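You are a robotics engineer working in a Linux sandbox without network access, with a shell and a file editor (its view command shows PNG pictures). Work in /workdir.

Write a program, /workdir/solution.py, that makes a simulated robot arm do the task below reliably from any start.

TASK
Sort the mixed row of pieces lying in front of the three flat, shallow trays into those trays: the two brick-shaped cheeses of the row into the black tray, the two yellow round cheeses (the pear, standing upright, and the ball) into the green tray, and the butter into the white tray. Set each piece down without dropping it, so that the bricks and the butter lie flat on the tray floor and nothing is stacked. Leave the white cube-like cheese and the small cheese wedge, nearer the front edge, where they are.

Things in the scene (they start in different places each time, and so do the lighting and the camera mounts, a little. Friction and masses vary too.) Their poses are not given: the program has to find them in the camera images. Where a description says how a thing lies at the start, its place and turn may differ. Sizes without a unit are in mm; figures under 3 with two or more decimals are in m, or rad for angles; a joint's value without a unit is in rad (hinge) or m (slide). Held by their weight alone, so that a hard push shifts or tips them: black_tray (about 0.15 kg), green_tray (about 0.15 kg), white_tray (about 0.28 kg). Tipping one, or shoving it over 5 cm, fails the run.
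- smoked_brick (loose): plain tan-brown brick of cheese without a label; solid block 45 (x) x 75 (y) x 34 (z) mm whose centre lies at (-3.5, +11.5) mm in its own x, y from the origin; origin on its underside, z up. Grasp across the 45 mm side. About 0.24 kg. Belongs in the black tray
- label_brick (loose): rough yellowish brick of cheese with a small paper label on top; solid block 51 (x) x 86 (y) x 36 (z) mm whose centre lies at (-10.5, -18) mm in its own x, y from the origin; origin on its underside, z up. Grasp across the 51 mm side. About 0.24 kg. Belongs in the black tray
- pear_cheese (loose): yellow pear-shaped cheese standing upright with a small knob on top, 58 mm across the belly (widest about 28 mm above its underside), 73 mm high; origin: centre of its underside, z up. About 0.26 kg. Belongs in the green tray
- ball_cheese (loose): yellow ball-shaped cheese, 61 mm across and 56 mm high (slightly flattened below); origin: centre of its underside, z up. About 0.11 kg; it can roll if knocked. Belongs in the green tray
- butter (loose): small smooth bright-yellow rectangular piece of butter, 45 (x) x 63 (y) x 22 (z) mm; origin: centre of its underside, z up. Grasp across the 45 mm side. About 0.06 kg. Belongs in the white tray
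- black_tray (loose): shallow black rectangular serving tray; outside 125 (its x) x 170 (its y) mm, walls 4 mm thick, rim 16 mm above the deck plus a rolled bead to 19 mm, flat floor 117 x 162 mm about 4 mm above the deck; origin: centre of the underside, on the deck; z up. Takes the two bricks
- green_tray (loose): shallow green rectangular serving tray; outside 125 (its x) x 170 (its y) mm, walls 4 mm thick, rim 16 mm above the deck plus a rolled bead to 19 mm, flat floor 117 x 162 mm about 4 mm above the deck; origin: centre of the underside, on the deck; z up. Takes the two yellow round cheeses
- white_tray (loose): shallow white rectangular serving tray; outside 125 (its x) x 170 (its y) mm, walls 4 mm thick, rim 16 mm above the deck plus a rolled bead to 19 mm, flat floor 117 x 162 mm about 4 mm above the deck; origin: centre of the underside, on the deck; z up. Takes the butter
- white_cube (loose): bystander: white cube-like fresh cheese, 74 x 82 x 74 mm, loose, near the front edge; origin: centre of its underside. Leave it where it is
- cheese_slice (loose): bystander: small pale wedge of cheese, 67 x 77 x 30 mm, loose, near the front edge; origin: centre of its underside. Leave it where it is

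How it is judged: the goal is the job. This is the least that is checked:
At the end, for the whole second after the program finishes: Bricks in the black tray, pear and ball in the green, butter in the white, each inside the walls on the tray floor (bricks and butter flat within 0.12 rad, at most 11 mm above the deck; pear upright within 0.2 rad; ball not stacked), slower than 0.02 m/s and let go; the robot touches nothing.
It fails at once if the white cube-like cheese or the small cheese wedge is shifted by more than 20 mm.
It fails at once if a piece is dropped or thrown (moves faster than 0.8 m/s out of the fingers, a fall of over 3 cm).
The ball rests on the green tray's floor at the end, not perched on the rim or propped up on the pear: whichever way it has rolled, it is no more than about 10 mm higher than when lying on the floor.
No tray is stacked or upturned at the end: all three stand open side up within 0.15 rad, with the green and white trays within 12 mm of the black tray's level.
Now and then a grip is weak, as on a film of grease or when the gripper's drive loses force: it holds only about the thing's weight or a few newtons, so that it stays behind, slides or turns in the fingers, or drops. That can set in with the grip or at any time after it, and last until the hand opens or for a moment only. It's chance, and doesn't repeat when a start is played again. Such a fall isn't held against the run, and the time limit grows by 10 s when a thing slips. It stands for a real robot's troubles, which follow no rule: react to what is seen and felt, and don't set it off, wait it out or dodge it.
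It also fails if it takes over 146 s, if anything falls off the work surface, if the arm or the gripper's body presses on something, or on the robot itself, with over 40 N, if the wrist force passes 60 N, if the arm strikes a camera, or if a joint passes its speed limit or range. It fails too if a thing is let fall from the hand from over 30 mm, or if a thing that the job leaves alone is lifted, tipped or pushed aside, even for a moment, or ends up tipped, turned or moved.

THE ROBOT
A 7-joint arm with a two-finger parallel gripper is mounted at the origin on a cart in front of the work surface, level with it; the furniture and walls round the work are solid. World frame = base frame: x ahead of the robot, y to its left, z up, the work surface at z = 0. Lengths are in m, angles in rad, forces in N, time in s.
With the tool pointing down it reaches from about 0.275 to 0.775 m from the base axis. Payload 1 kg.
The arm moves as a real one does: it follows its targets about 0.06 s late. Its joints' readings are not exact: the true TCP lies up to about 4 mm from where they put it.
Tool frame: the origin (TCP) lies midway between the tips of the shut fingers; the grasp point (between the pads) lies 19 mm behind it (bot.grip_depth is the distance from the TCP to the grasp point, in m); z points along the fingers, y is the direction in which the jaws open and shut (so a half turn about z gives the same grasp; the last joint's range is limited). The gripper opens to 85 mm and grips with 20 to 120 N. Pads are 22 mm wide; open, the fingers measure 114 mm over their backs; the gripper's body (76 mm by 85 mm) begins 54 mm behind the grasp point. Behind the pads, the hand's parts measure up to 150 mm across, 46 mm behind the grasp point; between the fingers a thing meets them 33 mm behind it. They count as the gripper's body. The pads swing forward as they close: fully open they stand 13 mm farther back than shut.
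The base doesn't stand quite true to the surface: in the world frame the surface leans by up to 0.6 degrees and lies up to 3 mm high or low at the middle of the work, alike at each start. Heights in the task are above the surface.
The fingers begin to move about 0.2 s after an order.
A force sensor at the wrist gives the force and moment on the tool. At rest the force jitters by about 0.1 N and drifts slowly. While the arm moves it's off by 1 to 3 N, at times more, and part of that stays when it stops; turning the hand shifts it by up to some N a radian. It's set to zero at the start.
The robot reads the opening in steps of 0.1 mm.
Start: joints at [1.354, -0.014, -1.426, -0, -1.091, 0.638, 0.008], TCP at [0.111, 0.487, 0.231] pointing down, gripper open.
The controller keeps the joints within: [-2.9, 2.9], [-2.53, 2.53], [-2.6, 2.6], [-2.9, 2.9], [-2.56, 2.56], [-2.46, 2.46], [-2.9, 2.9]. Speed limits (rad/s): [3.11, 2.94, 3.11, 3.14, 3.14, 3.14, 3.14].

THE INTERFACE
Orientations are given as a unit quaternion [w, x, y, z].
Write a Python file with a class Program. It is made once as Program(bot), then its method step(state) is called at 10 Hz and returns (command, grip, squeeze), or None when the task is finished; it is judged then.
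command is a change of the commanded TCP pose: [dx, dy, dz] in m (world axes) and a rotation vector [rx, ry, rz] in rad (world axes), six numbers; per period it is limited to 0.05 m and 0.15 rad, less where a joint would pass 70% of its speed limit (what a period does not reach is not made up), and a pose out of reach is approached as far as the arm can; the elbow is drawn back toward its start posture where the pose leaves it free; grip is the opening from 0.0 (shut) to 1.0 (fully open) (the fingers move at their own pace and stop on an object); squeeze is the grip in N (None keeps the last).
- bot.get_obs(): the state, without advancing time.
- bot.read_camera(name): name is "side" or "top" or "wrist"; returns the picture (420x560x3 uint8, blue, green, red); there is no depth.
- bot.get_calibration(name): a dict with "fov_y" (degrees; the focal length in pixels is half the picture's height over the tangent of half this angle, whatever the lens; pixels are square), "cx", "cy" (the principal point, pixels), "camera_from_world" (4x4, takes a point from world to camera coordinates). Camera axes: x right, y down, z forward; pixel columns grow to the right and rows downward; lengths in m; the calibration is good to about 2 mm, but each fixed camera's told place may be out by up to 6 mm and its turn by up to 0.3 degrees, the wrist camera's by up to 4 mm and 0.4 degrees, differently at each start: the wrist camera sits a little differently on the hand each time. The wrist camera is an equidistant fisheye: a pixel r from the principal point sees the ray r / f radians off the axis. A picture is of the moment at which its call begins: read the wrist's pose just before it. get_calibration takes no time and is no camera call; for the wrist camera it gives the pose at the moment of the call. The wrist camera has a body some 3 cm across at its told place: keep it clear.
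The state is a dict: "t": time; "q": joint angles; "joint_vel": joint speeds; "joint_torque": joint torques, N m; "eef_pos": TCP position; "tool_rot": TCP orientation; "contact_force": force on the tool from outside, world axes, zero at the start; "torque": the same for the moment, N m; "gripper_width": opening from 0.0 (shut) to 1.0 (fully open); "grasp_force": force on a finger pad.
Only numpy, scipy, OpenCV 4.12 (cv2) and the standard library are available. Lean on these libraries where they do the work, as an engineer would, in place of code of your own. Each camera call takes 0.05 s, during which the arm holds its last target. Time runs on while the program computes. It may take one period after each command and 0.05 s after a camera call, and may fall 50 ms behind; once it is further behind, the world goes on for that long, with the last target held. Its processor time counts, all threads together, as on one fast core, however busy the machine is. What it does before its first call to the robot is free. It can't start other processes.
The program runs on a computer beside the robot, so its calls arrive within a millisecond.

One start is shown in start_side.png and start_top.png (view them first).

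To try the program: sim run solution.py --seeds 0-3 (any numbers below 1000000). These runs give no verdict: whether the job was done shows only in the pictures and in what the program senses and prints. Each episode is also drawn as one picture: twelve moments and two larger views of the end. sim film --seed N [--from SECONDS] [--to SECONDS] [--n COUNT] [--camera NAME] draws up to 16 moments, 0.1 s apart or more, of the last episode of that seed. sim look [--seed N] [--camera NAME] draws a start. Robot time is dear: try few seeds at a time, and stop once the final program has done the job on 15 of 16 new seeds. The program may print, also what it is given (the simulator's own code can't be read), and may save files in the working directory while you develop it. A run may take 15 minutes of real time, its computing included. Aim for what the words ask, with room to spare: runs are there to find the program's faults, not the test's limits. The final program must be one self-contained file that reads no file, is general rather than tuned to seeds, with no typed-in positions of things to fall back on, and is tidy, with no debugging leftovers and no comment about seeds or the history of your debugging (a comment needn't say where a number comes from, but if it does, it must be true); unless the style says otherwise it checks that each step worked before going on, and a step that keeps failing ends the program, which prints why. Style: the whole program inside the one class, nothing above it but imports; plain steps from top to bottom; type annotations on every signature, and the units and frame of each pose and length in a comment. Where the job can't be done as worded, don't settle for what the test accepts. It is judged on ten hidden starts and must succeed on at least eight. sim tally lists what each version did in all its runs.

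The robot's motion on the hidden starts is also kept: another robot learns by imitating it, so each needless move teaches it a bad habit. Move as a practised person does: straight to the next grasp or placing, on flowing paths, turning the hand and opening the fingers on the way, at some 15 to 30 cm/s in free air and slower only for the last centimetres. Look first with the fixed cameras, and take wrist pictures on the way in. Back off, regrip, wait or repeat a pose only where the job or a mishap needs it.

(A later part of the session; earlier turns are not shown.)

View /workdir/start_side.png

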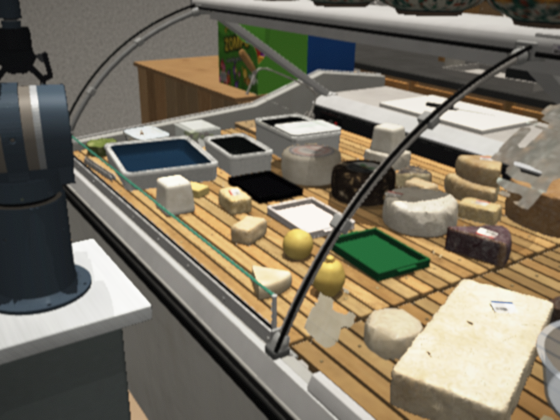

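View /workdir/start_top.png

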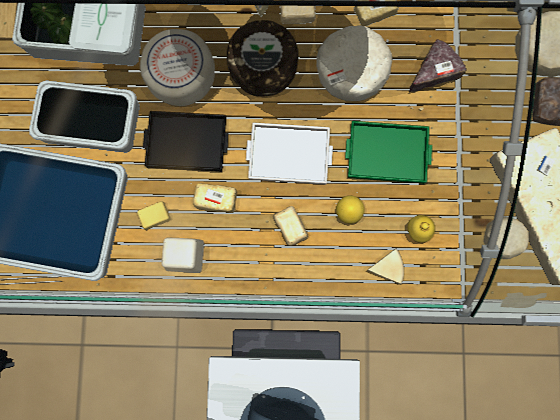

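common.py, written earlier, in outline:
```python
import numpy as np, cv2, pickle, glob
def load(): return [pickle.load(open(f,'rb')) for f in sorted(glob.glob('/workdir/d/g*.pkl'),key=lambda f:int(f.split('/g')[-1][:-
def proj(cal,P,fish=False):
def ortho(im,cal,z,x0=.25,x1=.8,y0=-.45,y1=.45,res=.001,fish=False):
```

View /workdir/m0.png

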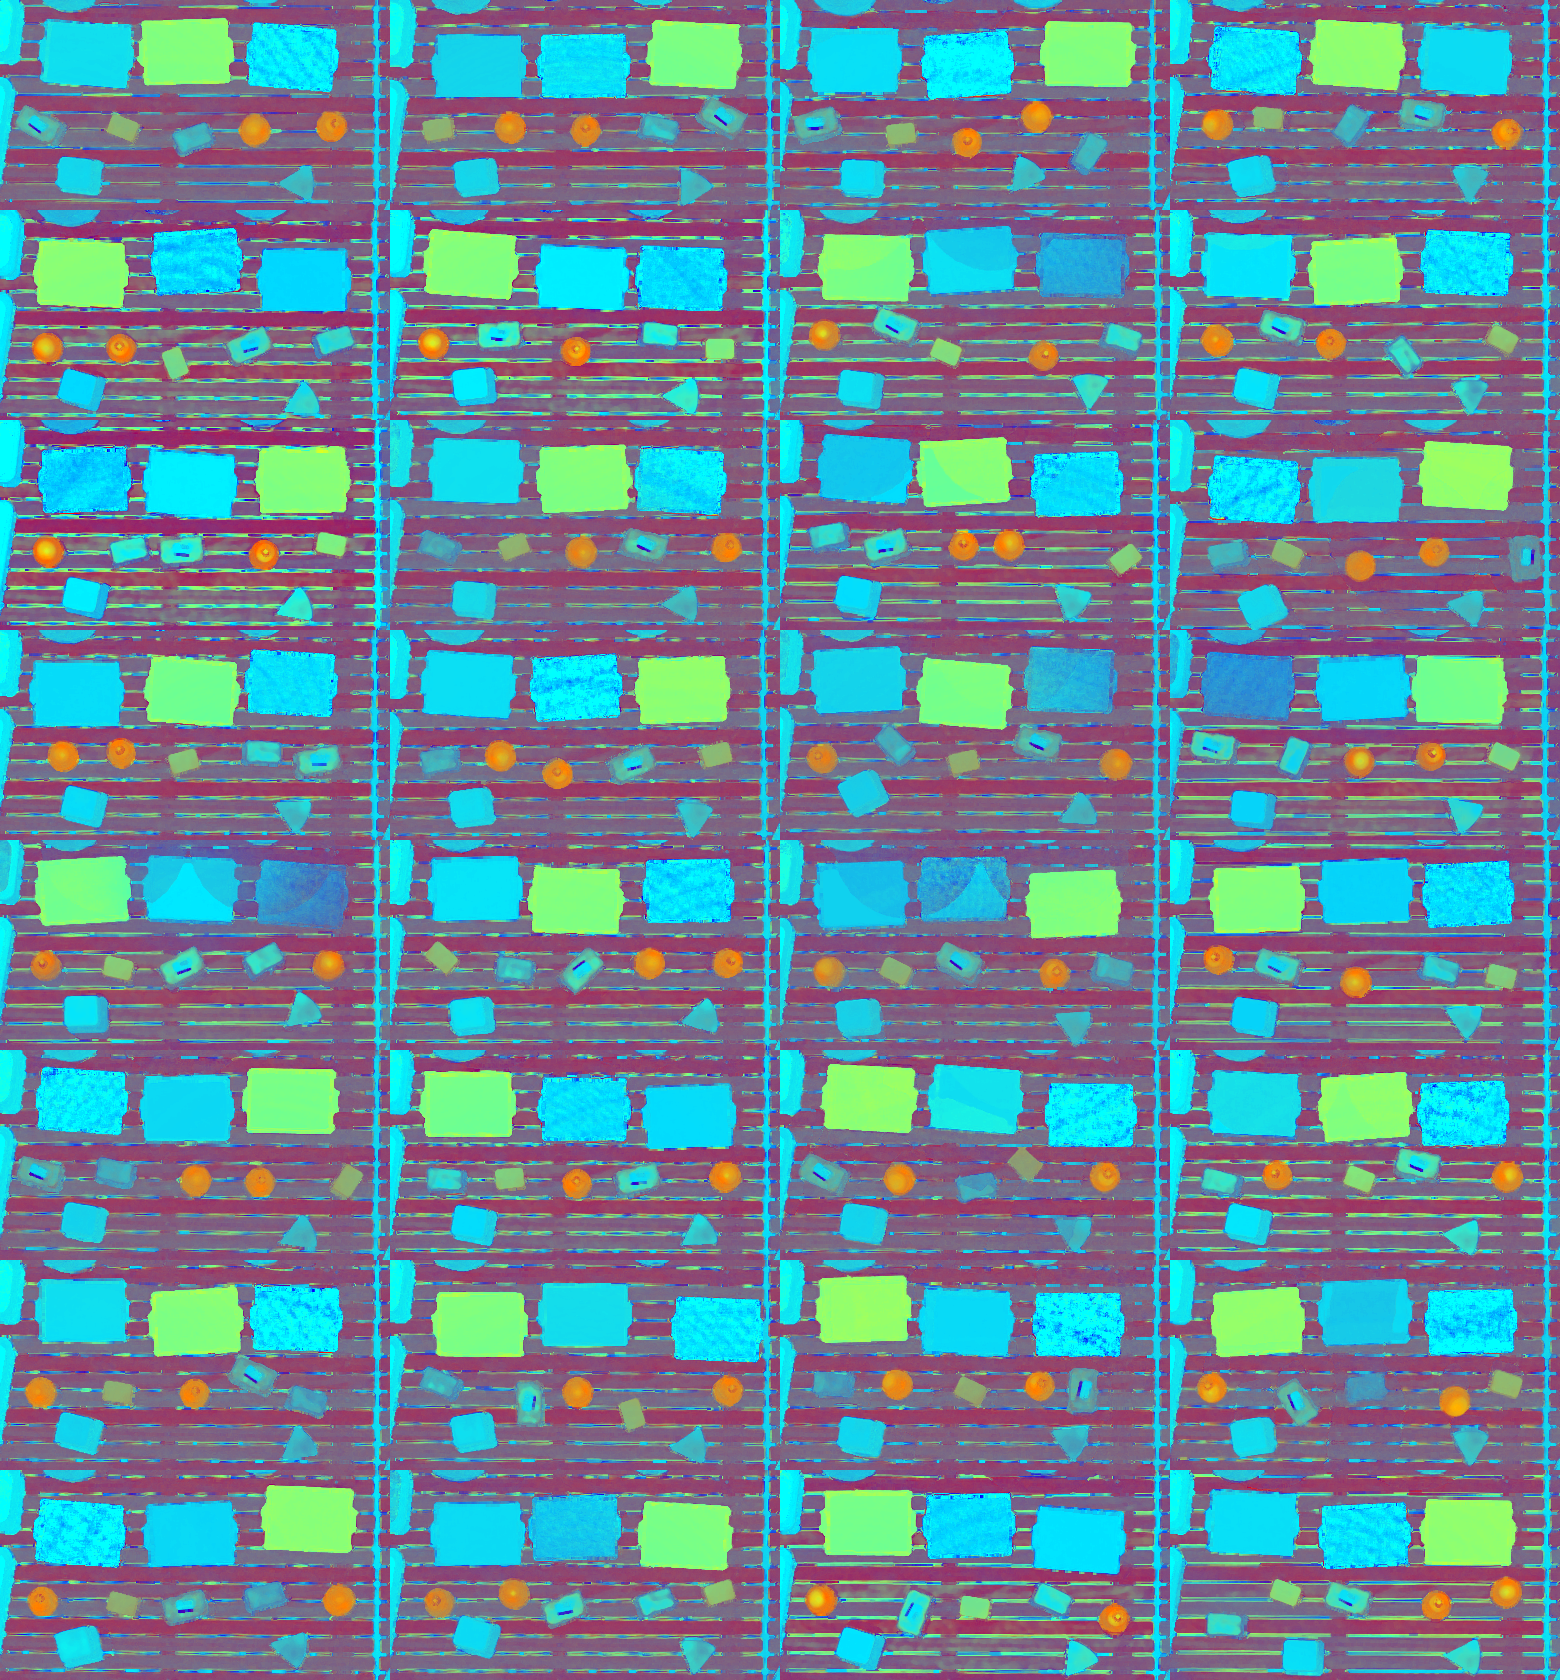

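```bash
cd /workdir; cat > t4.py <<'E'
from common import *
from scipy.spatial.transform import Rotation as R
np.set_printoptions(precision=2,suppress=True,linewidth=200)
D=load(); out=[]
for d in D:
    im=d['wrist']; cal=d['wrist_cal']; Rt=R.from_quat(d['st']['tool_rot'],scalar_first=True)
    row=[]
    for s in (-1,1):
        uv=proj(cal,Rt.apply([[-.011,s*.0425,-.013],[.011,s*.0425,-.013]])+d['st']['eef_pos'],True)
        u0,v0=int(uv[0,0])-14,int(uv[1,1])-16
        w=im[v0:v0+60,u0:u0+28,2]; dark=w<.6*np.percentile(w,85)
        n,lab,st,_=cv2.connectedComponentsWithStats(cv2.morphologyEx(dark.astype('u1'),cv2.MORPH_OPEN,np.ones((3,3))))
        k=1+np.argmax(st[1:,4]); x,y,ww,h=st[k,:4]
        row+= [u0+(x+ww-.5 if s<0 else x-.5)-uv[0,0], v0+y-.5-uv[1,1]]
    out.append(row); print(np.array(row),uv.ravel())
print(np.mean(out,0),np.std(out,0))
E
python3 t4.py
```

```text
[ 0.6  10.76  3.08 10.23] [340.42 302.25 344.47 262.27]
[-3.39  6.76  1.1   6.24] [340.4  302.25 344.44 262.26]
[-7.4   9.75 -3.91  9.22] [340.41 302.26 344.45 262.28]
[ 0.62  9.75  1.12 11.22] [340.38 302.26 344.42 262.28]
[-0.39  1.75  0.1   1.23] [340.4  302.25 344.44 262.27]
[-0.4  -2.24  3.1  -0.76] [340.4  302.25 344.45 262.26]
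[-1.41  8.74  4.08  8.21] [340.42 302.27 344.46 262.29]
[-5.42  6.76 -0.92  6.23] [340.42 302.25 344.47 262.27]
[-5.39  6.76 -0.88  8.23] [340.38 302.25 344.43 262.27]
[-4.4   7.76 -4.9   8.24] [340.4  302.24 344.44 262.26]
[0.63 5.74 4.13 6.21] [340.37 302.27 344.42 262.29]
[ 1.6   9.75  2.1  10.22] [340.4  302.26 344.44 262.28]
[-4.39  5.76  1.11  5.23] [340.39 302.25 344.44 262.27]
[-0.41  9.77  2.09  9.24] [340.41 302.24 344.45 262.26]
[0.62 6.76 6.11 7.23] [340.39 302.25 344.43 262.27]
[-11.4   18.75  -4.91   6.23] [340.41 302.26 344.45 262.27]
[-2.52  7.69  0.79  7.04] [3.52 4.29 3.14 3.08]
```

```bash
cd /workdir; cat > solution.py <<'E'
from __future__ import annotations

from itertools import product
from types import SimpleNamespace
from typing import Any, Callable, Generator, Iterable

import cv2
import numpy as np
from scipy.ndimage import gaussian_filter
from scipy.spatial.transform import Rotation


class Program:
    """Sorts the row of cheeses into the three trays.

    Units are m, rad, s and N. A "pose" is a 4x4 matrix in the world (base) frame unless said
    otherwise; a thing's own frame lies at the centre of its underside, z up. A "stance" is a hand
    pose as [x, y, z of the TCP, yaw of the tool's x axis, tilt about world x, tilt about world y].
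    A "part" is a rounded box: (centre x, y, z, half sizes of its core x, y, z, rounding radius).
    """

    TRAY_OF = {"smoked_brick": "black_tray", "label_brick": "black_tray",
               "pear": "green_tray", "ball": "green_tray", "butter": "white_tray"}
    TRAYS = ("green_tray", "black_tray", "white_tray")
    ROUND = ("pear", "ball")

    # Parts of each thing, m, in its own frame. A tray is its floor, four walls and two handles.
    TRAY_PARTS = [(0, 0, .002, .0625, .085, .002, 0),
                  (.061, 0, .0095, .0005, .083, .007, .0025), (-.061, 0, .0095, .0005, .083, .007, .0025),
                  (0, .0835, .0095, .061, .0005, .007, .0025), (0, -.0835, .0095, .061, .0005, .007, .0025),
                  (0, .090, .016, .026, .005, .002, 0), (0, -.090, .016, .026, .005, .002, 0)]
    PARTS = {"smoked_brick": [(0, 0, .017, .0165, .0315, .011, .006)],
             "label_brick": [(0, 0, .018, .0195, .037, .012, .006)],
             "butter": [(0, 0, .011, .0205, .0295, .009, .002)],
             "pear": [(0, 0, .031, 0, 0, .002, .029), (0, 0, .066, 0, 0, 0, .007)],
             "ball": [(0, 0, .0265, 0, 0, 0, .0305)],
             "white_cube": [(0, 0, .037, .029, .033, .029, .008)],
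             "wedge": [(0, 0, .015, .030, .030, .015, 0)],
             "green_tray": TRAY_PARTS, "black_tray": TRAY_PARTS, "white_tray": TRAY_PARTS}
    FLOOR = .004                    # m, a tray's floor above the deck
    FLOOR_HALF = (.0585, .081)      # m, half sizes of that floor in the tray's frame
    RIM = .019                      # m, a tray's rim above the deck

    # Grips, m: width between the pads, height of the pinch above the piece's underside, and how
    # far the fingertips reach beyond the pinch.
    GRIP = {"smoked_brick": (.045, .021, .010), "label_brick": (.051, .022, .011),
            "butter": (.045, .013, .007), "pear": (.058, .028, .013), "ball": (.061, .026, .014)}
    FULL_OPENING = .085             # m
    SQUEEZE = 35.0                  # N

    # Keep-out volumes of the counter's built-in furniture, world frame, m.
    FURNITURE = [(.46, .55, .03, .12, .207, .03, 0),        # large tub on the left
                 (.66, .45, .03, .07, .127, .03, 0),        # small tub on the left
                 (.85, 0, .04, .15, .34, .04, 0),           # display behind the trays
                 (.55, -.60, .04, .25, .19, .04, 0),        # display beyond the side rail
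                 (.265, 0, .04, .01, 1.0, .04, 0),          # front glass
                 (.94, 0, .415, .20, 1.0, .03, 0)]          # shelf overhead
    RAIL_XZ = [(.262, 0), (.300, .087), (.365, .183), (.412, .232), (.456, .267),
               (.534, .318), (.625, .367), (.740, .407)]    # m, world: the curved side rail's line
    RAIL_Y, RAIL_RADIUS = -.388, .017                       # m, world
    DECK_AREA = (.29, .72, -.39, .36)                       # m, world: x and y bounds of the work

    PERIOD = .1                     # s
    SPEED = .28                     # m/s, peak speed in free air
    TURN_RATE = 1.3                 # rad/s, peak rate of turning the hand
    TRIES = 4                       # attempts at one piece before giving up

    def __init__(self, bot: Any) -> None:
        self.bot = bot
        self.state: dict = {}
        self.poses: dict[str, np.ndarray] = {}              # where each thing is believed to be
        self.seen_close: set[str] = set()                   # things measured by the wrist camera
        self.camera_shift = np.zeros(3)                     # m, wrist camera frame: true - told place
        self.stance = np.zeros(6)                           # the stance last commanded
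        self.strokes: list[SimpleNamespace] = []            # overlapping moves under way
        self.opening = self.FULL_OPENING                    # m, the opening ordered
        turns = np.arange(160) + .5
        rise = 1 - turns / 80
        self.directions = np.c_[np.sqrt(1 - rise ** 2) * np.cos(2.39996 * turns),
                                np.sqrt(1 - rise ** 2) * np.sin(2.39996 * turns), rise]
        self.script = self.sort_row()

    def step(self, state: dict) -> tuple[np.ndarray, float, float] | None:
        self.state = state
        try:
            change = next(self.script)
        except StopIteration:
            return None
        except RuntimeError as reason:
            print(f"Stopped at {state['t']:.1f} s: {reason}")
            return None
        return change, self.opening / self.FULL_OPENING, self.SQUEEZE

    # ------------------------------------------------------------------ the job

    def sort_row(self) -> Generator:
        self.survey()
        self.calibrate_wrist_camera()
        self.stance = self.to_stance(self.hand_pose())
        tries = dict.fromkeys(self.TRAY_OF, 0)
        while waiting := [name for name in self.TRAY_OF if not self.is_sorted(name)]:
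            name, plan = yield from self.choose_next(waiting)
            tries[name] += 1
            if tries[name] > self.TRIES:
                raise RuntimeError(f"{name} is not in its tray after {self.TRIES} attempts")
            mishap = ((yield from self.reach(name, plan))
                      or (yield from self.grasp(name, plan))
                      or (yield from self.carry(name, plan))
                      or (yield from self.set_down(name, plan)))
            if mishap:
                print(f"{self.state['t']:.1f} s, {name}: {mishap}")
                yield from self.recover(name)
        yield from self.follow()
        print(f"All five pieces are in their trays after {self.state['t']:.1f} s")

    def choose_next(self, waiting: list[str]) -> Generator:
        """Takes the nearest piece, unless it is hemmed in and another is easier."""
        options = []
        for name in sorted(waiting, key=lambda n: np.linalg.norm(self.poses[n][:2, 3] - self.stance[:2])):
            options.append((name, self.plan_transfer(name)))
            yield self.advance()
            if options[-1][1].clearance > .004:
                return options[-1]
        name, plan = max(options, key=lambda option: option[1].clearance)
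        if plan.clearance < -.008:
            raise RuntimeError(f"no room for the hand to move {', '.join(waiting)}")
        return name, plan

    def reach(self, name: str, plan: SimpleNamespace) -> Generator:
        """Flies to the piece, correcting the aim from a wrist picture on the way in."""
        descent = self.start_route(plan.pick, self.hand_spheres(plan.opening), name, plan.hover)
        yield from self.follow(lambda: self.stance[2] > self.deck(self.stance) + .05)
        self.opening = plan.opening
        yield from self.follow(lambda: descent.delay < .05)
        view = self.look("wrist")
        yield self.advance()
        expected = self.poses[name]
        if not self.measure(name, view):
            return "not seen where it was expected"
        aim = self.to_stance(self.poses[name] @ np.linalg.inv(expected) @ self.to_pose(plan.pick))
        self.add_stroke(aim - plan.pick, .4)
        resting = self.state["contact_force"][2]
        if (yield from self.follow(lambda: self.state["contact_force"][2] > resting + 8)):
            return "the fingers struck something on the way down"
        return None

    def grasp(self, name: str, plan: SimpleNamespace) -> Generator:
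        """Closes the fingers and checks that they stop at the piece's width."""
        self.opening = 0.0
        for _ in range(15):
            before = self.width()
            yield self.advance()
            if self.state["grasp_force"] > 1 and abs(self.width() - before) < .001:
                break
        if abs(self.width() - plan.width) > .007:
            return f"the fingers closed to {self.width() * 1000:.0f} mm"
        plan.width = self.width()
        plan.empty_force = self.state["contact_force"][2]
        return None

    def carry(self, name: str, plan: SimpleNamespace) -> Generator:
        """Carries the piece to just above its place, correcting for the tray as seen on the way in."""
        tray = self.TRAY_OF[name]
        spheres = np.vstack([self.hand_spheres(plan.width), self.piece_spheres(name, plan.held)])
        above = plan.place + [0, 0, .003, 0, 0, 0]
        descent = self.start_route(above, spheres, name, .035)

        def lost() -> bool:
            self.poses[name] = self.hand_pose() @ plan.held
            return self.width() < plan.width - .008

        yield from self.follow(lambda: lost() or descent.delay < .25)
        if lost():
            return "slipped out of the fingers"
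        view = self.look("wrist")
        yield self.advance()
        expected = self.poses[tray]
        if self.measure(tray, view):
            aim = self.to_stance(self.poses[tray] @ np.linalg.inv(expected) @ self.to_pose(above))
            self.add_stroke(aim - above, .4)
        yield from self.follow(lambda: lost() or self.state["contact_force"][2] > plan.empty_force + 3)
        return "slipped out of the fingers" if lost() else None

    def set_down(self, name: str, plan: SimpleNamespace) -> Generator:
        """Lowers the piece until the tray bears it, lets go, and checks it while rising."""
        self.strokes = []
        lowest = plan.place[2] - .010
        while self.state["contact_force"][2] < plan.empty_force + 1.5:
            if self.stance[2] < lowest:
                return "never touched the tray"
            self.add_stroke([0, 0, -.001, 0, 0, 0], self.PERIOD)
            yield self.advance()
        self.poses[name] = self.settle(name, self.hand_pose() @ plan.held)
        yield from self.let_go(plan.width + .008)
        self.add_stroke([0, 0, .06, 0, 0, 0], .8)
        for _ in range(3):
            yield self.advance()
        view = self.look("wrist")
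        yield self.advance()
        if not (self.measure(name, view) and self.is_sorted(name)):
            return "does not lie as it should in the tray"
        return None

    def let_go(self, opening: float) -> Generator:
        """Opens the fingers to `opening` (m) and takes the arm's pressure off."""
        self.opening = min(opening, self.FULL_OPENING)
        self.add_stroke([0, 0, max(0.0, self.state["eef_pos"][2] - self.stance[2]), 0, 0, 0], self.PERIOD)
        for _ in range(12):
            yield self.advance()
            if self.width() > self.opening - .002:
                return
        raise RuntimeError("the fingers do not open")

    def recover(self, name: str) -> Generator:
        raise RuntimeError("no recovery")
        yield

    def is_sorted(self, name: str) -> bool:
        """Whether the piece stands level on its tray's floor, inside the walls."""
        in_tray = np.linalg.inv(self.poses[self.TRAY_OF[name]]) @ self.poses[name]
        reach = np.abs(self.apply(in_tray, self.surface(self.PARTS[name][0]))[:, :2]).max(axis=0)
        slack = .004 if name in self.ROUND else .002
        return bool(in_tray[2, 2] > .995 and in_tray[2, 3] < self.FLOOR + .004
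                    and np.all(reach < np.add(self.FLOOR_HALF, slack)))

    # ------------------------------------------------------------------ planning

    def plan_transfer(self, name: str) -> SimpleNamespace:
        """Chooses the grip and the place with the most room and the least turning and leaning."""
        piece, obstacles = self.poses[name], self.obstacles(name)
        width = self.GRIP[name][0]
        opening = min(width + .020, self.FULL_OPENING)
        grips, picks, pick_cost = self.grip_options(name)
        hover = self.apply(piece, self.surface(self.PARTS[name][-1]))[:, 2].max() + .04 - picks[:, 2].mean()
        pick_room = self.room(picks, self.hand_spheres(opening), obstacles, hover)
        pick_cost += self.crowding(pick_room) + .6 * np.abs(picks[:, 3] - self.stance[3])
        keep = np.argsort(pick_cost)[:60]

        spots, spot_cost = self.spot_options(name)
        grip, spot = (index.ravel() for index in np.meshgrid(keep, np.arange(len(spots)), indexing="ij"))
        places = self.to_stance(spots[spot] @ grips[grip])
        cost = pick_cost[grip] + spot_cost[spot] + .8 * np.abs(places[:, 3] - picks[grip, 3])
        cost += 100 * self.out_of_range(places)

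        order, best, best_cost, best_room = np.argsort(cost), 0, np.inf, 0.0
        for batch in np.array_split(order[:480], 6):
            if cost[batch[0]] > best_cost:
                break
            room = self.room(places[batch], self.hand_spheres(width + .008), obstacles, .05)
            total = cost[batch] + self.crowding(room)
            if total.min() < best_cost:
                best, best_cost, best_room = batch[total.argmin()], total.min(), room[total.argmin()]
        return SimpleNamespace(pick=picks[grip[best]], place=places[best], held=np.linalg.inv(grips[grip[best]]),
                               width=width, opening=opening, hover=hover,
                               clearance=min(best_room, pick_room[grip[best]]))

    def grip_options(self, name: str) -> tuple[np.ndarray, np.ndarray, np.ndarray]:
        """Returns hand poses in the piece's frame, the stances that take them, and their costs.

        A pitch about the jaws' axis stays with the piece; a roll is squared up by the closing pads.
        """
        width, height, depth = self.GRIP[name]
        if name in self.ROUND:
            yaws, rolls = np.radians(np.arange(0, 360, 15)), [0.0]
        else:
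            yaws, rolls = np.radians([90, 270]), np.radians([0, 4, -4, 8, -8])
        yaw, pitch, roll = np.array(list(product(yaws, np.radians(np.arange(-24, 25, 6)), rolls))).T
        dip = (name not in self.ROUND) * (.008 * np.abs(np.sin(pitch)) + .02 * np.abs(np.sin(roll)))
        pinch = np.c_[0 * dip, 0 * dip, height + dip]
        to_tcp = self.make_pose([0, 0, depth + self.pad_setback(width)])
        grips = self.make_pose(pinch, Rotation.from_euler("ZYX", np.c_[yaw, pitch, np.pi + 0 * roll])) @ to_tcp
        rolled = self.make_pose(pinch, Rotation.from_euler("ZXY", np.c_[yaw, np.pi + roll, -pitch])) @ to_tcp
        picks = self.to_stance(self.poses[name] @ rolled)
        return grips, picks, 3 * np.abs(pitch) + 9 * np.abs(roll) + 100 * self.out_of_range(picks)

    def spot_options(self, name: str) -> tuple[np.ndarray, np.ndarray]:
        """Returns poses for the piece on its tray's floor, and their costs."""
        tray_name = self.TRAY_OF[name]
        tray, length = self.poses[tray_name], self.FLOOR_HALF[1]
        outline = self.surface(self.PARTS[name][0])
        mate = next((n for n, t in self.TRAY_OF.items() if t == tray_name and n != name), None)
        is_brick = tray_name == "black_tray"
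        spots = []      # (y in the tray's frame, yaw in the tray's frame, cost)
        for yaw in np.radians(np.arange(0, 360, 90 if is_brick else 30)):
            half = np.abs(outline[:, :2] @ [np.sin(yaw), np.cos(yaw)]).max()
            if mate is None:
                spots += [(0.0, yaw, 0.0), (.025, yaw, .3)]
            elif self.is_sorted(mate):
                taken = self.apply(np.linalg.inv(tray) @ self.poses[mate], self.surface(self.PARTS[mate][0]))[:, 1]
                low, high = max((-length, taken.min()), (taken.max(), length), key=lambda gap: gap[1] - gap[0])
                spare = (high - low) / 2 - half
                spots.append(((low + high) / 2, yaw, float(self.crowding(spare))))
            elif half < .035:
                end = length - half - (.020 if is_brick else .013)
                spots += [(end, yaw, 0.0), (-end, yaw, 0.0)]
        leans = [0.0] if name in self.ROUND else np.radians([0, 4, 8, 12])
        y, yaw, cost, lean = np.array([(*spot, lean) for spot in spots for lean in leans]).T
        level = tray @ self.make_pose(np.c_[0 * y, y, self.FLOOR + 0 * y], Rotation.from_euler("z", yaw))
        poses = level.copy()
        poses[:, :3, :3] = Rotation.from_euler("x", -lean).as_matrix() @ level[:, :3, :3]
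        poses[:, 2, 3] = self.deck(level[:, :2, 3]) + self.FLOOR + outline[:, 2].min()
        poses[:, 2, 3] -= (poses[:, 2, :3] @ outline.T).min(axis=1)
        return poses, cost + 14 * lean

    def start_route(self, goal: np.ndarray, spheres: np.ndarray, name: str, hover: float) -> SimpleNamespace:
        """Starts a rise, a traverse and a descent to the stance `goal`, blended into one arc.

        The arc is at least `hover` (m) above the goal, and higher or bowed away from the side rail
        where `spheres` need the room. Returns the descent's stroke.
        """
        start = self.stance + sum(stroke.change * (1 - self.ease(-stroke.delay / stroke.duration))
                                  for stroke in self.strokes)
        obstacles, best = self.obstacles(name), None
        across = (goal - start) * [1, 1, 0, 1, 1, 1]
        distance = np.linalg.norm(across[:2])
        for extra, bow in product((0, .02, .04, .07), (0, .05, .10)):
            if bow and min(start[1], goal[1]) > -.2:
                continue
            top = goal[2] + hover + extra
            rise = max(top - start[2], 0.0)
            rise_time = self.stroke_time(rise)
            across[2] = min(top - start[2], 0.0)
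            across_time = max(self.stroke_time(distance + 1.5 * bow), 1.5 * np.linalg.norm(across[3:]) / self.TURN_RATE)
            wait = .5 * rise_time if self.stance[2] < self.deck(self.stance) + .035 else 0.0
            strokes = [self.stroke([0, 0, rise, 0, 0, 0], rise_time),
                       self.stroke(across, across_time, wait),
                       self.stroke([0, bow, 0, 0, 0, 0], across_time / 2, wait),
                       self.stroke([0, -bow, 0, 0, 0, 0], across_time / 2, wait + across_time / 2),
                       self.stroke([0, 0, goal[2] - top, 0, 0, 0], self.stroke_time(top - goal[2]) + .3,
                                   wait + across_time - .4)]
            times = np.linspace(0, wait + across_time, 24)
            path = self.stance + sum(np.outer(self.ease((times - s.delay) / s.duration) - self.ease(-s.delay / s.duration),
                                              s.change) for s in self.strokes + strokes)
            room = self.room(path, spheres, obstacles)
            from_ends = np.minimum(np.linalg.norm(path[:, :2] - start[:2], axis=1),
                                   np.linalg.norm(path[:, :2] - goal[:2], axis=1))
            wanted = np.minimum(min(room[0], room[-1], .014) + .3 * from_ends, .014)
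            shortfall = max((wanted - room).max(), .002)
            cost = 20 * shortfall + extra + .5 * bow
            if best is None or cost < best[0]:
                best = (cost, strokes)
            if shortfall <= .002:
                break
        self.strokes += best[1]
        return best[1][-1]

    @staticmethod
    def crowding(room: np.ndarray) -> np.ndarray:
        """The cost of having only `room` (m) to spare."""
        return 150 * np.maximum(.012 - room, 0) + 600 * np.maximum(.004 - room, 0)

    @staticmethod
    def out_of_range(stances: np.ndarray) -> np.ndarray:
        """Whether the stances would turn the last joint close to its stops."""
        return np.abs(stances[:, 3] - np.arctan2(stances[:, 1], stances[:, 0])) > 2.6

    def room(self, stances: np.ndarray, spheres: np.ndarray, obstacles: tuple, hover: float = 0.0) -> np.ndarray:
        """The least gap (m) between the obstacles and the hand and wrist, for each stance.

        `spheres` are (x, y, z, radius) in the tool frame. With `hover` (m), the wrist is also tried
        that much higher.
        """
        hands = self.to_pose(stances)
        up = -hands[:, :3, 2]
        wrist = hands[:, :3, 3] + .3125 * up
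        outward = wrist * [1, 1, 0] / np.linalg.norm(wrist[:, :2], axis=1, keepdims=True)
        left = np.cross(up, outward)
        left /= np.linalg.norm(left, axis=1, keepdims=True)
        link = .88 * up - .48 * np.cross(left, up)
        housings = np.stack([wrist, wrist - .045 * left, wrist - .09 * left,
                             wrist + .065 * link - .025 * left, wrist + .13 * link - .03 * left], axis=1)
        centres = np.concatenate([self.apply(hands, spheres[:, :3]), housings], axis=1)
        radii = np.r_[spheres[:, 3], [.05] * 5]
        if hover:
            high = np.r_[spheres[:, 2] < -.1, [True] * 5]
            centres = np.concatenate([centres, centres[:, high] + [0, 0, hover]], axis=1)
            radii = np.r_[radii, radii[high]]
        points, radii = centres.reshape(-1, 3).astype(np.float32), np.tile(radii, len(hands))
        gaps = np.full(len(points), .03)
        for frame, part in zip(*obstacles):
            bounds = np.abs(frame[:3, :3]) @ part[3:6] + part[6] + .03
            near = np.flatnonzero(np.abs(points[:, 2] - frame[2, 3]) < bounds[2] + radii)
            near = near[np.abs(points[near, 1] - frame[1, 3]) < bounds[1] + radii[near]]
            outside = np.abs((points[near] - frame[:3, 3]) @ frame[:3, :3]) - part[3:6]
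            gap = np.linalg.norm(np.maximum(outside, 0), axis=1) + np.minimum(outside.max(axis=1), 0)
            gaps[near] = np.minimum(gaps[near], gap - part[6] - radii[near])
        return gaps.reshape(len(hands), -1).min(axis=1)

    def obstacles(self, but: str) -> tuple[list[np.ndarray], np.ndarray]:
        """The poses of the centres, and the parts, of all that the hand must miss."""
        found = [(self.make_pose(part[:3]), part) for part in self.FURNITURE]
        for (x0, z0), (x1, z1) in zip(self.RAIL_XZ, self.RAIL_XZ[1:]):
            slope = Rotation.from_euler("y", -np.arctan2(z1 - z0, x1 - x0))
            found.append((self.make_pose([(x0 + x1) / 2, self.RAIL_Y, (z0 + z1) / 2], slope),
                          (0, 0, 0, np.hypot(x1 - x0, z1 - z0) / 2, 0, 0, self.RAIL_RADIUS)))
        for name, pose in self.poses.items():
            if name != but:
                margin = .004 if name in ("white_cube", "wedge") else 0.0
                parts = self.PARTS[name][1:] if name in self.TRAYS else self.PARTS[name]
                found += [(pose @ self.make_pose(part[:3]), (*part[:6], part[6] + margin)) for part in parts]
        return [frame for frame, _ in found], np.array([part for _, part in found])

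    def hand_spheres(self, opening: float) -> np.ndarray:
        """Spheres (x, y, z, radius; m, tool frame) that fill out the hand at `opening` (m)."""
        pad, tip = opening / 2, -self.pad_setback(opening)
        finger = [(x, pad + .005, tip - .005, .005) for x in (-.007, .007)]
        finger += [(x, pad + .007, tip - z, .0075) for x in (-.005, .005) for z in (.013, .026)]
        finger += [(0, pad + .012, tip - .043, .014), (0, .050 + .14 * opening, -.070, .014),
                   (.018, .022, -.093, .021), (-.018, .022, -.093, .021)]
        body = [(0, 0, -.125, .045), (.078, .012, -.143, .022)] + [(0, 0, -z, .03) for z in (.18, .215, .25)]
        return np.array(finger + [(x, -y, z, r) for x, y, z, r in finger] + body)

    def piece_spheres(self, name: str, held: np.ndarray) -> np.ndarray:
        """Spheres (m, tool frame) along the underside of a piece whose pose in the tool frame is `held`."""
        _, _, z, half_x, half_y, half_z, radius = self.PARTS[name][0]
        across, along = (np.unique(np.linspace(-half, half, count)) for half, count in ((half_x, 3), (half_y, 5)))
        centres = self.apply(held, np.array(list(product(across, along, [z - half_z]))))
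        return np.c_[centres, np.full(len(centres), radius)]

    def pad_setback(self, opening: float) -> float:
        """How far (m) the fingertips stand behind the TCP at `opening` (m)."""
        return .013 * (opening / self.FULL_OPENING) ** 2.7

    # ------------------------------------------------------------------ moving

    @staticmethod
    def stroke(change: Iterable[float], duration: float, delay: float = 0.0) -> SimpleNamespace:
        """A smooth change of stance that takes `duration` (s) and begins in `delay` (s)."""
        return SimpleNamespace(change=np.array(change, float), duration=duration, delay=delay)

    def add_stroke(self, change: Iterable[float], duration: float) -> None:
        self.strokes.append(self.stroke(change, duration))

    def stroke_time(self, distance: float) -> float:
        """The time (s) for a stroke over `distance` (m)."""
        return max(1.5 * distance / self.SPEED, 2.6 * np.sqrt(distance), self.PERIOD)

    @staticmethod
    def ease(progress: np.ndarray) -> np.ndarray:
        progress = np.clip(progress, 0, 1)
        return progress ** 2 * (3 - 2 * progress)

    def advance(self) -> np.ndarray:
        """Moves the strokes on by one period and returns the command for it."""
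        before = self.to_pose(self.stance)
        for stroke in self.strokes:
            done = self.ease(-stroke.delay / stroke.duration)
            stroke.delay -= self.PERIOD
            self.stance = self.stance + stroke.change * (self.ease(-stroke.delay / stroke.duration) - done)
        self.strokes = [stroke for stroke in self.strokes if stroke.delay + stroke.duration > 1e-6]
        after = self.to_pose(self.stance)
        return np.r_[after[:3, 3] - before[:3, 3], Rotation.from_matrix(after[:3, :3] @ before[:3, :3].T).as_rotvec()]

    def follow(self, until: Callable[[], bool] = lambda: False) -> Generator:
        """Runs the strokes to their end; returns True as soon as `until` holds."""
        while not until():
            if not self.strokes:
                return False
            yield self.advance()
            if np.linalg.norm(self.state["eef_pos"] - self.stance[:3]) > .035:
                raise RuntimeError("the arm is blocked")
        return True

    def width(self) -> float:
        """The measured opening, m."""
        return self.state["gripper_width"] * self.FULL_OPENING

    def hand_pose(self) -> np.ndarray:
        return self.make_pose(self.state["eef_pos"], Rotation.from_quat(self.state["tool_rot"], scalar_first=True))

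    # ------------------------------------------------------------------ seeing

    def look(self, camera: str) -> SimpleNamespace:
        """Takes a picture and notes the camera's pose and lens."""
        self.state = self.bot.get_obs()
        lens = self.bot.get_calibration(camera)
        picture = self.bot.read_camera(camera)
        from_world = np.array(lens["camera_from_world"], float)
        if camera == "wrist":
            from_world[:3, 3] -= self.camera_shift
        return SimpleNamespace(picture=picture, from_world=from_world, eye=np.linalg.inv(from_world)[:3, 3],
                               focal=len(picture) / 2 / np.tan(np.radians(lens["fov_y"]) / 2),
                               centre=np.array([lens["cx"], lens["cy"]]), is_wrist=camera == "wrist",
                               hand=self.hand_pose(), opening=self.width())

    def project(self, view: SimpleNamespace, points: np.ndarray) -> np.ndarray:
        """The pixels (column, row) at which world points (m) appear."""
        local = self.apply(view.from_world, points)
        off_axis = np.hypot(local[:, 0], local[:, 1]) + 1e-9
        scale = np.arctan2(off_axis, local[:, 2]) / off_axis if view.is_wrist else 1 / local[:, 2]
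        return view.centre + view.focal * scale[:, None] * local[:, :2]

    def calibrate_wrist_camera(self) -> None:
        """Finds how the wrist camera sits from the open fingertips, grey against the tan floor."""
        view = self.look("wrist")
        warmth = cv2.medianBlur(cv2.subtract(view.picture[..., 2], view.picture[..., 0]), 3)
        # m, tool frame: the far corners of the left and right tips, and the near corner of the left.
        corners = self.apply(view.hand, np.array([(-.011, -.0425, -.015), (-.011, .0425, -.015), (.0095, -.0425, -.015)]))
        left, right, near = np.round(self.project(view, corners)).astype(int)
        tan = warmth > np.median(warmth[left[1] - 8:left[1] + 8, left[0] + 14:left[0] + 24]) / 2
        seen = np.array([left[0] + 14.5 - np.median(tan[left[1] - 6:left[1] + 4, left[0] - 15:left[0] + 15].sum(axis=1)),
                         right[0] - 14.5 + np.median(tan[right[1] - 6:right[1] + 4, right[0] - 14:right[0] + 16].sum(axis=1)),
                         near[1] - 15.5 + np.argmax((~tan[near[1] - 15:near[1] + 15, near[0] - 20:near[0] + 10]).sum(axis=1) > 5)])

        def predicted(shift: np.ndarray) -> np.ndarray:
            return self.project(view, corners - shift @ view.from_world[:3, :3])[[0, 1, 2], [0, 0, 1]]

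        slopes = np.array([predicted(.001 * axis) - predicted(np.zeros(3)) for axis in np.eye(3)]).T / .001
        shift = np.linalg.solve(slopes, seen - predicted(np.zeros(3)))
        if np.linalg.norm(shift) < .008:
            self.camera_shift = shift

    def rectify(self, view: SimpleNamespace, area: Iterable[float], z: float, cell: float) -> SimpleNamespace:
        """Maps the picture onto the level plane at height `z` over `area` (x0, x1, y0, y1; m, world).

        Rows run along x and columns along y, `cell` (m) apart. Colours are log ratios relative to
        the deck's wood, which shadows leave alone; a median filter wipes out the gaps in the slats.
        """
        x0, x1, y0, y1 = area
        x, y = np.meshgrid(np.arange(x0, x1, cell), np.arange(y0, y1, cell), indexing="ij")
        pixels = self.project(view, np.c_[x.ravel(), y.ravel(), np.full(x.size, z)])
        pixels = pixels.reshape(*x.shape, 2).astype(np.float32)
        colour = cv2.remap(view.picture, pixels, None, cv2.INTER_LINEAR).astype(np.float32)
        if view.is_wrist:       # undo this camera's soft roll-off of highlights
            colour = np.where(colour > 204, 204 - 51 * np.log(np.maximum(255.5 - colour, 1) / 51), colour)
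        blue, green, red = np.log(colour.astype(np.float32) + 3).transpose(2, 0, 1)
        coded = np.dstack([128 + 160 * (green - red), 160 + 100 * (blue - green), 40 * np.maximum(red, green)])
        coded = cv2.medianBlur(np.clip(coded, 0, 255).astype(np.uint8), 2 * round(.005 / cell) + 1).astype(np.float32)
        greener, bluer = (coded[..., 0] - 128) / 160, (coded[..., 1] - 160) / 100
        wood = (np.abs(greener + .28) < .12) & (np.abs(bluer + .68) < .3)
        wood_greener, wood_bluer = (np.median(greener[wood]), np.median(bluer[wood])) if wood.mean() > .03 else (-.27, -.65)
        patch = SimpleNamespace(view=view, corner=np.array([x0, y0]), z=z, cell=cell, colour=colour,
                                greener=greener - wood_greener, bluer=bluer - wood_bluer, light=coded[..., 2] / 40,
                                visible=np.all((pixels > 1) & (pixels < np.array(view.picture.shape[1::-1]) - 2), axis=2))
        if view.is_wrist:
            hand = [(x, y, z, 0, 0, 0, r + .002) for x, y, z, r in self.hand_spheres(view.opening) if z > -.1]
            patch.visible &= self.silhouette(patch, hand, view.hand) == 0
        return patch

    def silhouette(self, patch: SimpleNamespace, parts: list, pose: np.ndarray) -> np.ndarray:
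        """The mask that the parts of a thing at `pose` cover in the patch."""
        mask, eye = np.zeros(patch.visible.shape, np.uint8), patch.view.eye
        for part in parts:
            rays = self.apply(pose, self.surface(part)) - eye
            on_plane = eye[:2] + rays[:, :2] * (patch.z - eye[2]) / np.minimum(rays[:, 2:], -.01)
            cells = np.round((on_plane - patch.corner)[:, ::-1] / patch.cell * 16).astype(np.int32)
            cv2.fillConvexPoly(mask, cv2.convexHull(cells), 1, shift=4)
        return mask

    @staticmethod
    def looks_like(name: str, patch: SimpleNamespace) -> np.ndarray:
        """The mask of the cells that have the thing's colour."""
        greener, bluer, lit = patch.greener, patch.bluer, patch.light > np.log(82)
        if name == "green_tray":
            return (greener > .45) & (bluer < .55)
        if name == "black_tray":
            return (bluer > .2) & ~lit
        if name in ("white_tray", "white_cube"):
            return (bluer > .48) & lit
        if name in ("pear", "ball"):
            return (bluer < -.27) & (greener < .45)
        if name == "butter":
            return (np.abs(bluer + .13) < .17) & (np.abs(greener - .26) < .19)
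        return (np.abs(bluer - .33) < .27) & (greener > .02) & (greener < .45) & (patch.light > np.log(55))

    def match(self, patch: SimpleNamespace, evidence: np.ndarray, name: str, poses: Iterable[np.ndarray],
              travel: float) -> tuple[np.ndarray, float]:
        """Slides each pose by up to `travel` (m) to cover the most evidence; returns the best and its score.

        The score is the mean evidence under the silhouette less a share of that in a band around it.
        """
        best, best_score, pad = None, -np.inf, round(travel / patch.cell)
        padded = cv2.copyMakeBorder((evidence * patch.visible).astype(np.float32), *[pad] * 4, cv2.BORDER_CONSTANT)
        for pose in poses:
            mask = self.silhouette(patch, self.PARTS[name], pose)
            column, row, columns, rows = cv2.boundingRect(mask)
            if not rows:
                continue
            window = padded[row:row + rows + 2 * pad, column:column + columns + 2 * pad]
            template = mask[row:row + rows, column:column + columns].astype(np.float32) / mask.sum()
            scores = cv2.GaussianBlur(cv2.matchTemplate(window, template, cv2.TM_CCORR), (0, 0), 1.0)
            _, score, _, (j, i) = cv2.minMaxLoc(scores)
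            if score > best_score:
                around = np.pad(scores, 1, "edge")[i:i + 3, j:j + 3]
                fine = [(line[2] - line[0]) / max(4 * line[1] - 2 * line[0] - 2 * line[2], 1e-6)
                        for line in (around[:, 1], around[1])]
                best, best_score = self.make_pose([*((np.array([i, j]) - pad + fine) * patch.cell), 0]) @ pose, score
        return best, best_score

    def search(self, name: str, patch: SimpleNamespace, bonus: np.ndarray | float = 0.0) -> tuple[np.ndarray, float]:
        """Looks for the thing all over the patch by its colour and outline; returns its pose and a score."""
        middle = patch.corner + np.array(patch.visible.shape) * patch.cell / 2
        yaws = [0] if name in self.ROUND else range(-12, 13, 6) if name in self.TRAYS else range(0, 180, 15)
        _, _, _, half_x, half_y, _, radius = self.PARTS[name][0]
        evidence = ((2 * self.looks_like(name, patch) - 1 + bonus) * patch.visible).astype(np.float32)
        span = round((np.hypot(half_x, half_y) + radius + .01) / patch.cell)
        x, y = np.mgrid[-span:span + 1, -span:span + 1] * patch.cell
        best, best_score = None, -np.inf
        for yaw in np.radians(yaws):
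            local = np.abs([x * np.cos(yaw) + y * np.sin(yaw), y * np.cos(yaw) - x * np.sin(yaw)])
            gap = np.hypot(np.maximum(local[0] - half_x, 0), np.maximum(local[1] - half_y, 0)) - radius
            inside, band = gap <= 0, (gap > .003) & (gap < .01)
            kernel = (inside / inside.sum() - .5 * band / band.sum()).astype(np.float32)
            _, score, _, (j, i) = cv2.minMaxLoc(cv2.filter2D(evidence, -1, kernel, borderType=cv2.BORDER_CONSTANT))
            if score > best_score:
                best, best_score = self.on_deck(patch.corner + np.array([i, j]) * patch.cell, yaw), score
        return best, best_score

    def fit(self, name: str, pose: np.ndarray, view: SimpleNamespace) -> tuple[np.ndarray, float]:
        """Fits the thing's outline to the picture near `pose`; returns the pose and a score up to 1.

        The colours of the thing and of its surroundings are learned from the picture itself.
        """
        part = self.PARTS[name][0]
        x, y, z = self.apply(pose, np.array([part[:3]]))[0]
        span = np.hypot(part[3], part[4]) + part[6] + .04
        patch = self.rectify(view, (x - span, x + span, y - span, y + span), z, span / 70)
        if name in self.TRAYS:
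            for piece in self.TRAY_OF.keys() & self.poses.keys():
                cover = self.silhouette(patch, self.PARTS[piece], self.poses[piece])
                patch.visible &= cv2.dilate(cover, np.ones((7, 7))) == 0
        shape = (24, 32, 10)
        bins = np.ravel_multi_index([((patch.greener + .2) / .03).astype(int), ((patch.bluer + .9) / .06).astype(int),
                                     ((patch.light - 3) / .3).astype(int)], shape, mode="clip")
        for band, travel, turns in ((.008, .018, (-8, -4, 0, 4, 8)), (.003, .005, (-2.5, -1.2, 0, 1.2, 2.5))):
            mask = self.silhouette(patch, self.PARTS[name], pose)
            depth = (cv2.distanceTransform(mask, cv2.DIST_L2, 3) - cv2.distanceTransform(1 - mask, cv2.DIST_L2, 3)) * patch.cell
            inside, outside = patch.visible & (depth > band), patch.visible & (depth < -band) & (depth > -band - .018)
            if inside.sum() < .15 * mask.sum() or not outside.any():
                return pose, 0.0
            own, other = (gaussian_filter(np.bincount(bins[cells], minlength=np.prod(shape)).reshape(shape) / cells.sum(),
                                          (.8, .8, 1.2), mode="nearest").ravel()[bins] for cells in (inside, outside))
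            evidence = (own - other) / (own + other + 1e-4)
            turned = [self.turned(pose, turn) for turn in np.radians([0] if name in self.ROUND else turns)]
            pose, _ = self.match(patch, evidence, name, turned, travel)
        contrast = (evidence[inside].mean() - evidence[outside & (depth > -.01)].mean()) / 2
        return pose, float(contrast * min(1.0, self.looks_like(name, patch)[inside].mean() / .3))

    def measure(self, name: str, view: SimpleNamespace) -> bool:
        """Updates the thing's pose from a wrist picture; returns whether it was there."""
        pose, score = self.fit(name, self.poses[name], view)
        if score < .45:
            return False
        if name not in self.seen_close:     # the top camera's error is shared by what it alone has seen
            shift = self.make_pose(pose[:3, 3] - self.poses[name][:3, 3])
            for other in self.poses.keys() - self.seen_close:
                self.poses[other] = shift @ self.poses[other]
            self.seen_close.add(name)
        self.poses[name] = pose
        return True

    def survey(self) -> None:
        """Finds the trays, the pieces and the bystanders in the top camera's picture."""
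        view = self.look("top")
        patch = self.rectify(view, self.DECK_AREA, .025, .002)
        red_print = patch.colour[..., 2] > 1.9 * patch.colour[..., 1] + 10
        near_label = cv2.dilate(red_print.astype(np.uint8), np.ones((9, 9)))
        for name in (*self.TRAYS, "ball", "pear", "butter", "white_cube", "label_brick", "smoked_brick", "wedge"):
            pose, score = self.search(name, patch, 2.0 * near_label if name == "label_brick" else 0.0)
            if score < .3:
                raise RuntimeError(f"{name} is not to be seen from the top camera")
            self.poses[name] = pose
            cover = self.silhouette(patch, self.PARTS[name], pose)
            patch.visible &= cv2.dilate(cover, np.ones((5, 5))) == 0
        if self.poses["smoked_brick"][0, 3] < self.poses["wedge"][0, 3]:    # the wedge is nearer the front edge
            self.poses["smoked_brick"], self.poses["wedge"] = self.poses["wedge"], self.poses["smoked_brick"]
        if self.knob_contrast(self.poses["ball"], view) > self.knob_contrast(self.poses["pear"], view):
            self.poses["ball"], self.poses["pear"] = self.poses["pear"], self.poses["ball"]
        for name in (*self.TRAYS, *self.TRAY_OF, "white_cube"):
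            self.poses[name], _ = self.fit(name, self.poses[name], view)

    def knob_contrast(self, pose: np.ndarray, view: SimpleNamespace) -> float:
        """How clearly the dark tie round the pear's knob shows on a round cheese at `pose`."""
        x, y = pose[:2, 3]
        patch = self.rectify(view, (x - .017, x + .017, y - .017, y + .017), pose[2, 3] + .055, .001)
        lines = cv2.morphologyEx(np.log(patch.colour[..., 1] + 3), cv2.MORPH_BLACKHAT, np.ones((7, 7)))
        return float(lines[3:-3, 3:-3].mean())

    # ------------------------------------------------------------------ geometry

    @staticmethod
    def deck(position: np.ndarray) -> np.ndarray:
        """The deck's height (m, world) under positions (m, world); the base stands slightly askew."""
        return .003 + .004 * position[..., 1]

    def on_deck(self, xy: np.ndarray, yaw: float) -> np.ndarray:
        return self.make_pose([*xy, self.deck(xy)], Rotation.from_euler("z", yaw))

    def settle(self, name: str, pose: np.ndarray) -> np.ndarray:
        """The pose in which a piece let go at `pose` comes to rest on a tray's floor."""
        return self.make_pose([0, 0, self.FLOOR]) @ self.on_deck(pose[:2, 3], np.arctan2(pose[1, 0], pose[0, 0]))

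    def surface(self, part: Iterable[float]) -> np.ndarray:
        """Points (m, in the part's parent frame) whose convex hull is the part."""
        part = np.asarray(part)
        return part[:3] + np.sign(self.directions) * part[3:6] + part[6] * self.directions

    @staticmethod
    def make_pose(position: Iterable, rotation: Rotation | None = None) -> np.ndarray:
        position = np.asarray(position, float)
        pose = np.tile(np.eye(4), (*position.shape[:-1], 1, 1))
        pose[..., :3, 3] = position
        if rotation is not None:
            pose[..., :3, :3] = rotation.as_matrix()
        return pose

    @staticmethod
    def apply(pose: np.ndarray, points: np.ndarray) -> np.ndarray:
        return points @ np.swapaxes(pose[..., :3, :3], -1, -2) + pose[..., None, :3, 3]

    @staticmethod
    def turned(pose: np.ndarray, angle: float) -> np.ndarray:
        """The pose turned on the spot by `angle` (rad) about the vertical."""
        result = pose.copy()
        result[:3, :3] = Rotation.from_euler("z", angle).as_matrix() @ pose[:3, :3]
        return result

    def to_pose(self, stance: np.ndarray) -> np.ndarray:
        tilt = Rotation.from_rotvec(stance[..., [4, 5, 3]] * [1, 1, 0])
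        yaw = Rotation.from_rotvec(stance[..., [4, 5, 3]] * [0, 0, 1])
        return self.make_pose(stance[..., :3], tilt * yaw * Rotation.from_euler("x", np.pi))

    @staticmethod
    def to_stance(pose: np.ndarray) -> np.ndarray:
        upright = Rotation.from_matrix(pose[..., :3, :3]) * Rotation.from_euler("x", np.pi)
        quaternion = upright.as_quat(canonical=True)
        yaw = 2 * np.arctan2(quaternion[..., 2:3], quaternion[..., 3:])
        tilt = (upright * Rotation.from_rotvec(yaw * [0, 0, -1])).as_rotvec()
        return np.concatenate([pose[..., :3, 3], yaw, tilt[..., :2]], axis=-1)
E
cat > off.py <<'E'
from common import *
import solution, time, sys
from solution import Program
np.set_printoptions(precision=3,suppress=True,linewidth=200)
cv2.setNumThreads(1)
class Bot:
    def __init__(s,d): s.d=d
    def get_obs(s): return s.d['st']
    def get_calibration(s,c): return s.d[c+'_cal']
    def read_camera(s,c): return s.d[c]
def draw(p,view,names=None,k=1):
    im=cv2.resize(view.picture,None,fx=k,fy=k,interpolation=cv2.INTER_CUBIC)
    for n,pose in p.poses.items():
        if names and n not in names: continue
        pts=np.vstack([p.apply(pose,p.surface(q)) for q in p.PARTS[n][:5]])
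        if view.is_wrist:
            h=cv2.convexHull(((pts-view.eye)[:,:2]/-(pts-view.eye)[:,2:]).astype('f4'))[:,0]
            h=np.concatenate([np.linspace(a,b,6) for a,b in zip(h,np.roll(h,-1,0))]); u=p.project(view,view.eye+np.c_[h,-np.ones(len(h))])
            cv2.polylines(im,[((u*k+(k-1)/2)*16).astype('i4')],True,(255,0,255),1,cv2.LINE_AA,4)
        else:
            u=p.project(view,pts)*k+(k-1)/2
            cv2.polylines(im,[cv2.convexHull((u*16).astype('i4'))],True,(255,0,255),1,cv2.LINE_AA,4)
            cv2.putText(im,n[:2],tuple(u.min(0).astype(int)),0,.5,(0,0,255),1)
    return im
if __name__=='__main__':
    D=load(); out=[]; PS=[]
    for d in D:
        p=Program(Bot(d)); p.calibrate_wrist_camera(); print(p.camera_shift*1e3); PS.append(p.camera_shift*1e3)
    print('mean',np.mean(PS,0)); PS=[]
    for i,(im,cal) in enumerate(tops()):
        p=Program(Bot({**D[0],'top':im,'top_cal':cal})); sc=[]; s0=p.search; f0=p.fit; fs=[]
        p.search=lambda *a:(r:=s0(*a),sc.append(r[1]))[0]; p.fit=lambda *a:(r:=f0(*a),fs.append(r[1]))[0]
        t=time.process_time()
        try: p.survey()
        except RuntimeError as e: print(e)
        v=p.look('top')
        print(i,'%.2f'%(time.process_time()-t),np.round(sc,2),np.round(fs,2),np.array([p.knob_contrast(p.poses[n],v) for n in p.ROUND]))
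        out.append(draw(p,v,k=1)[95:300,90:500]); PS.append(p.poses)
    pickle.dump(PS,open('d/poses.pkl','wb'))
    for k in range(2): cv2.imwrite(f'm{k}.png',np.vstack([np.hstack(out[k*32+i*4:k*32+i*4+4]) for i in range(8)]))
E
OMP_NUM_THREADS=1 python3 off.py
```

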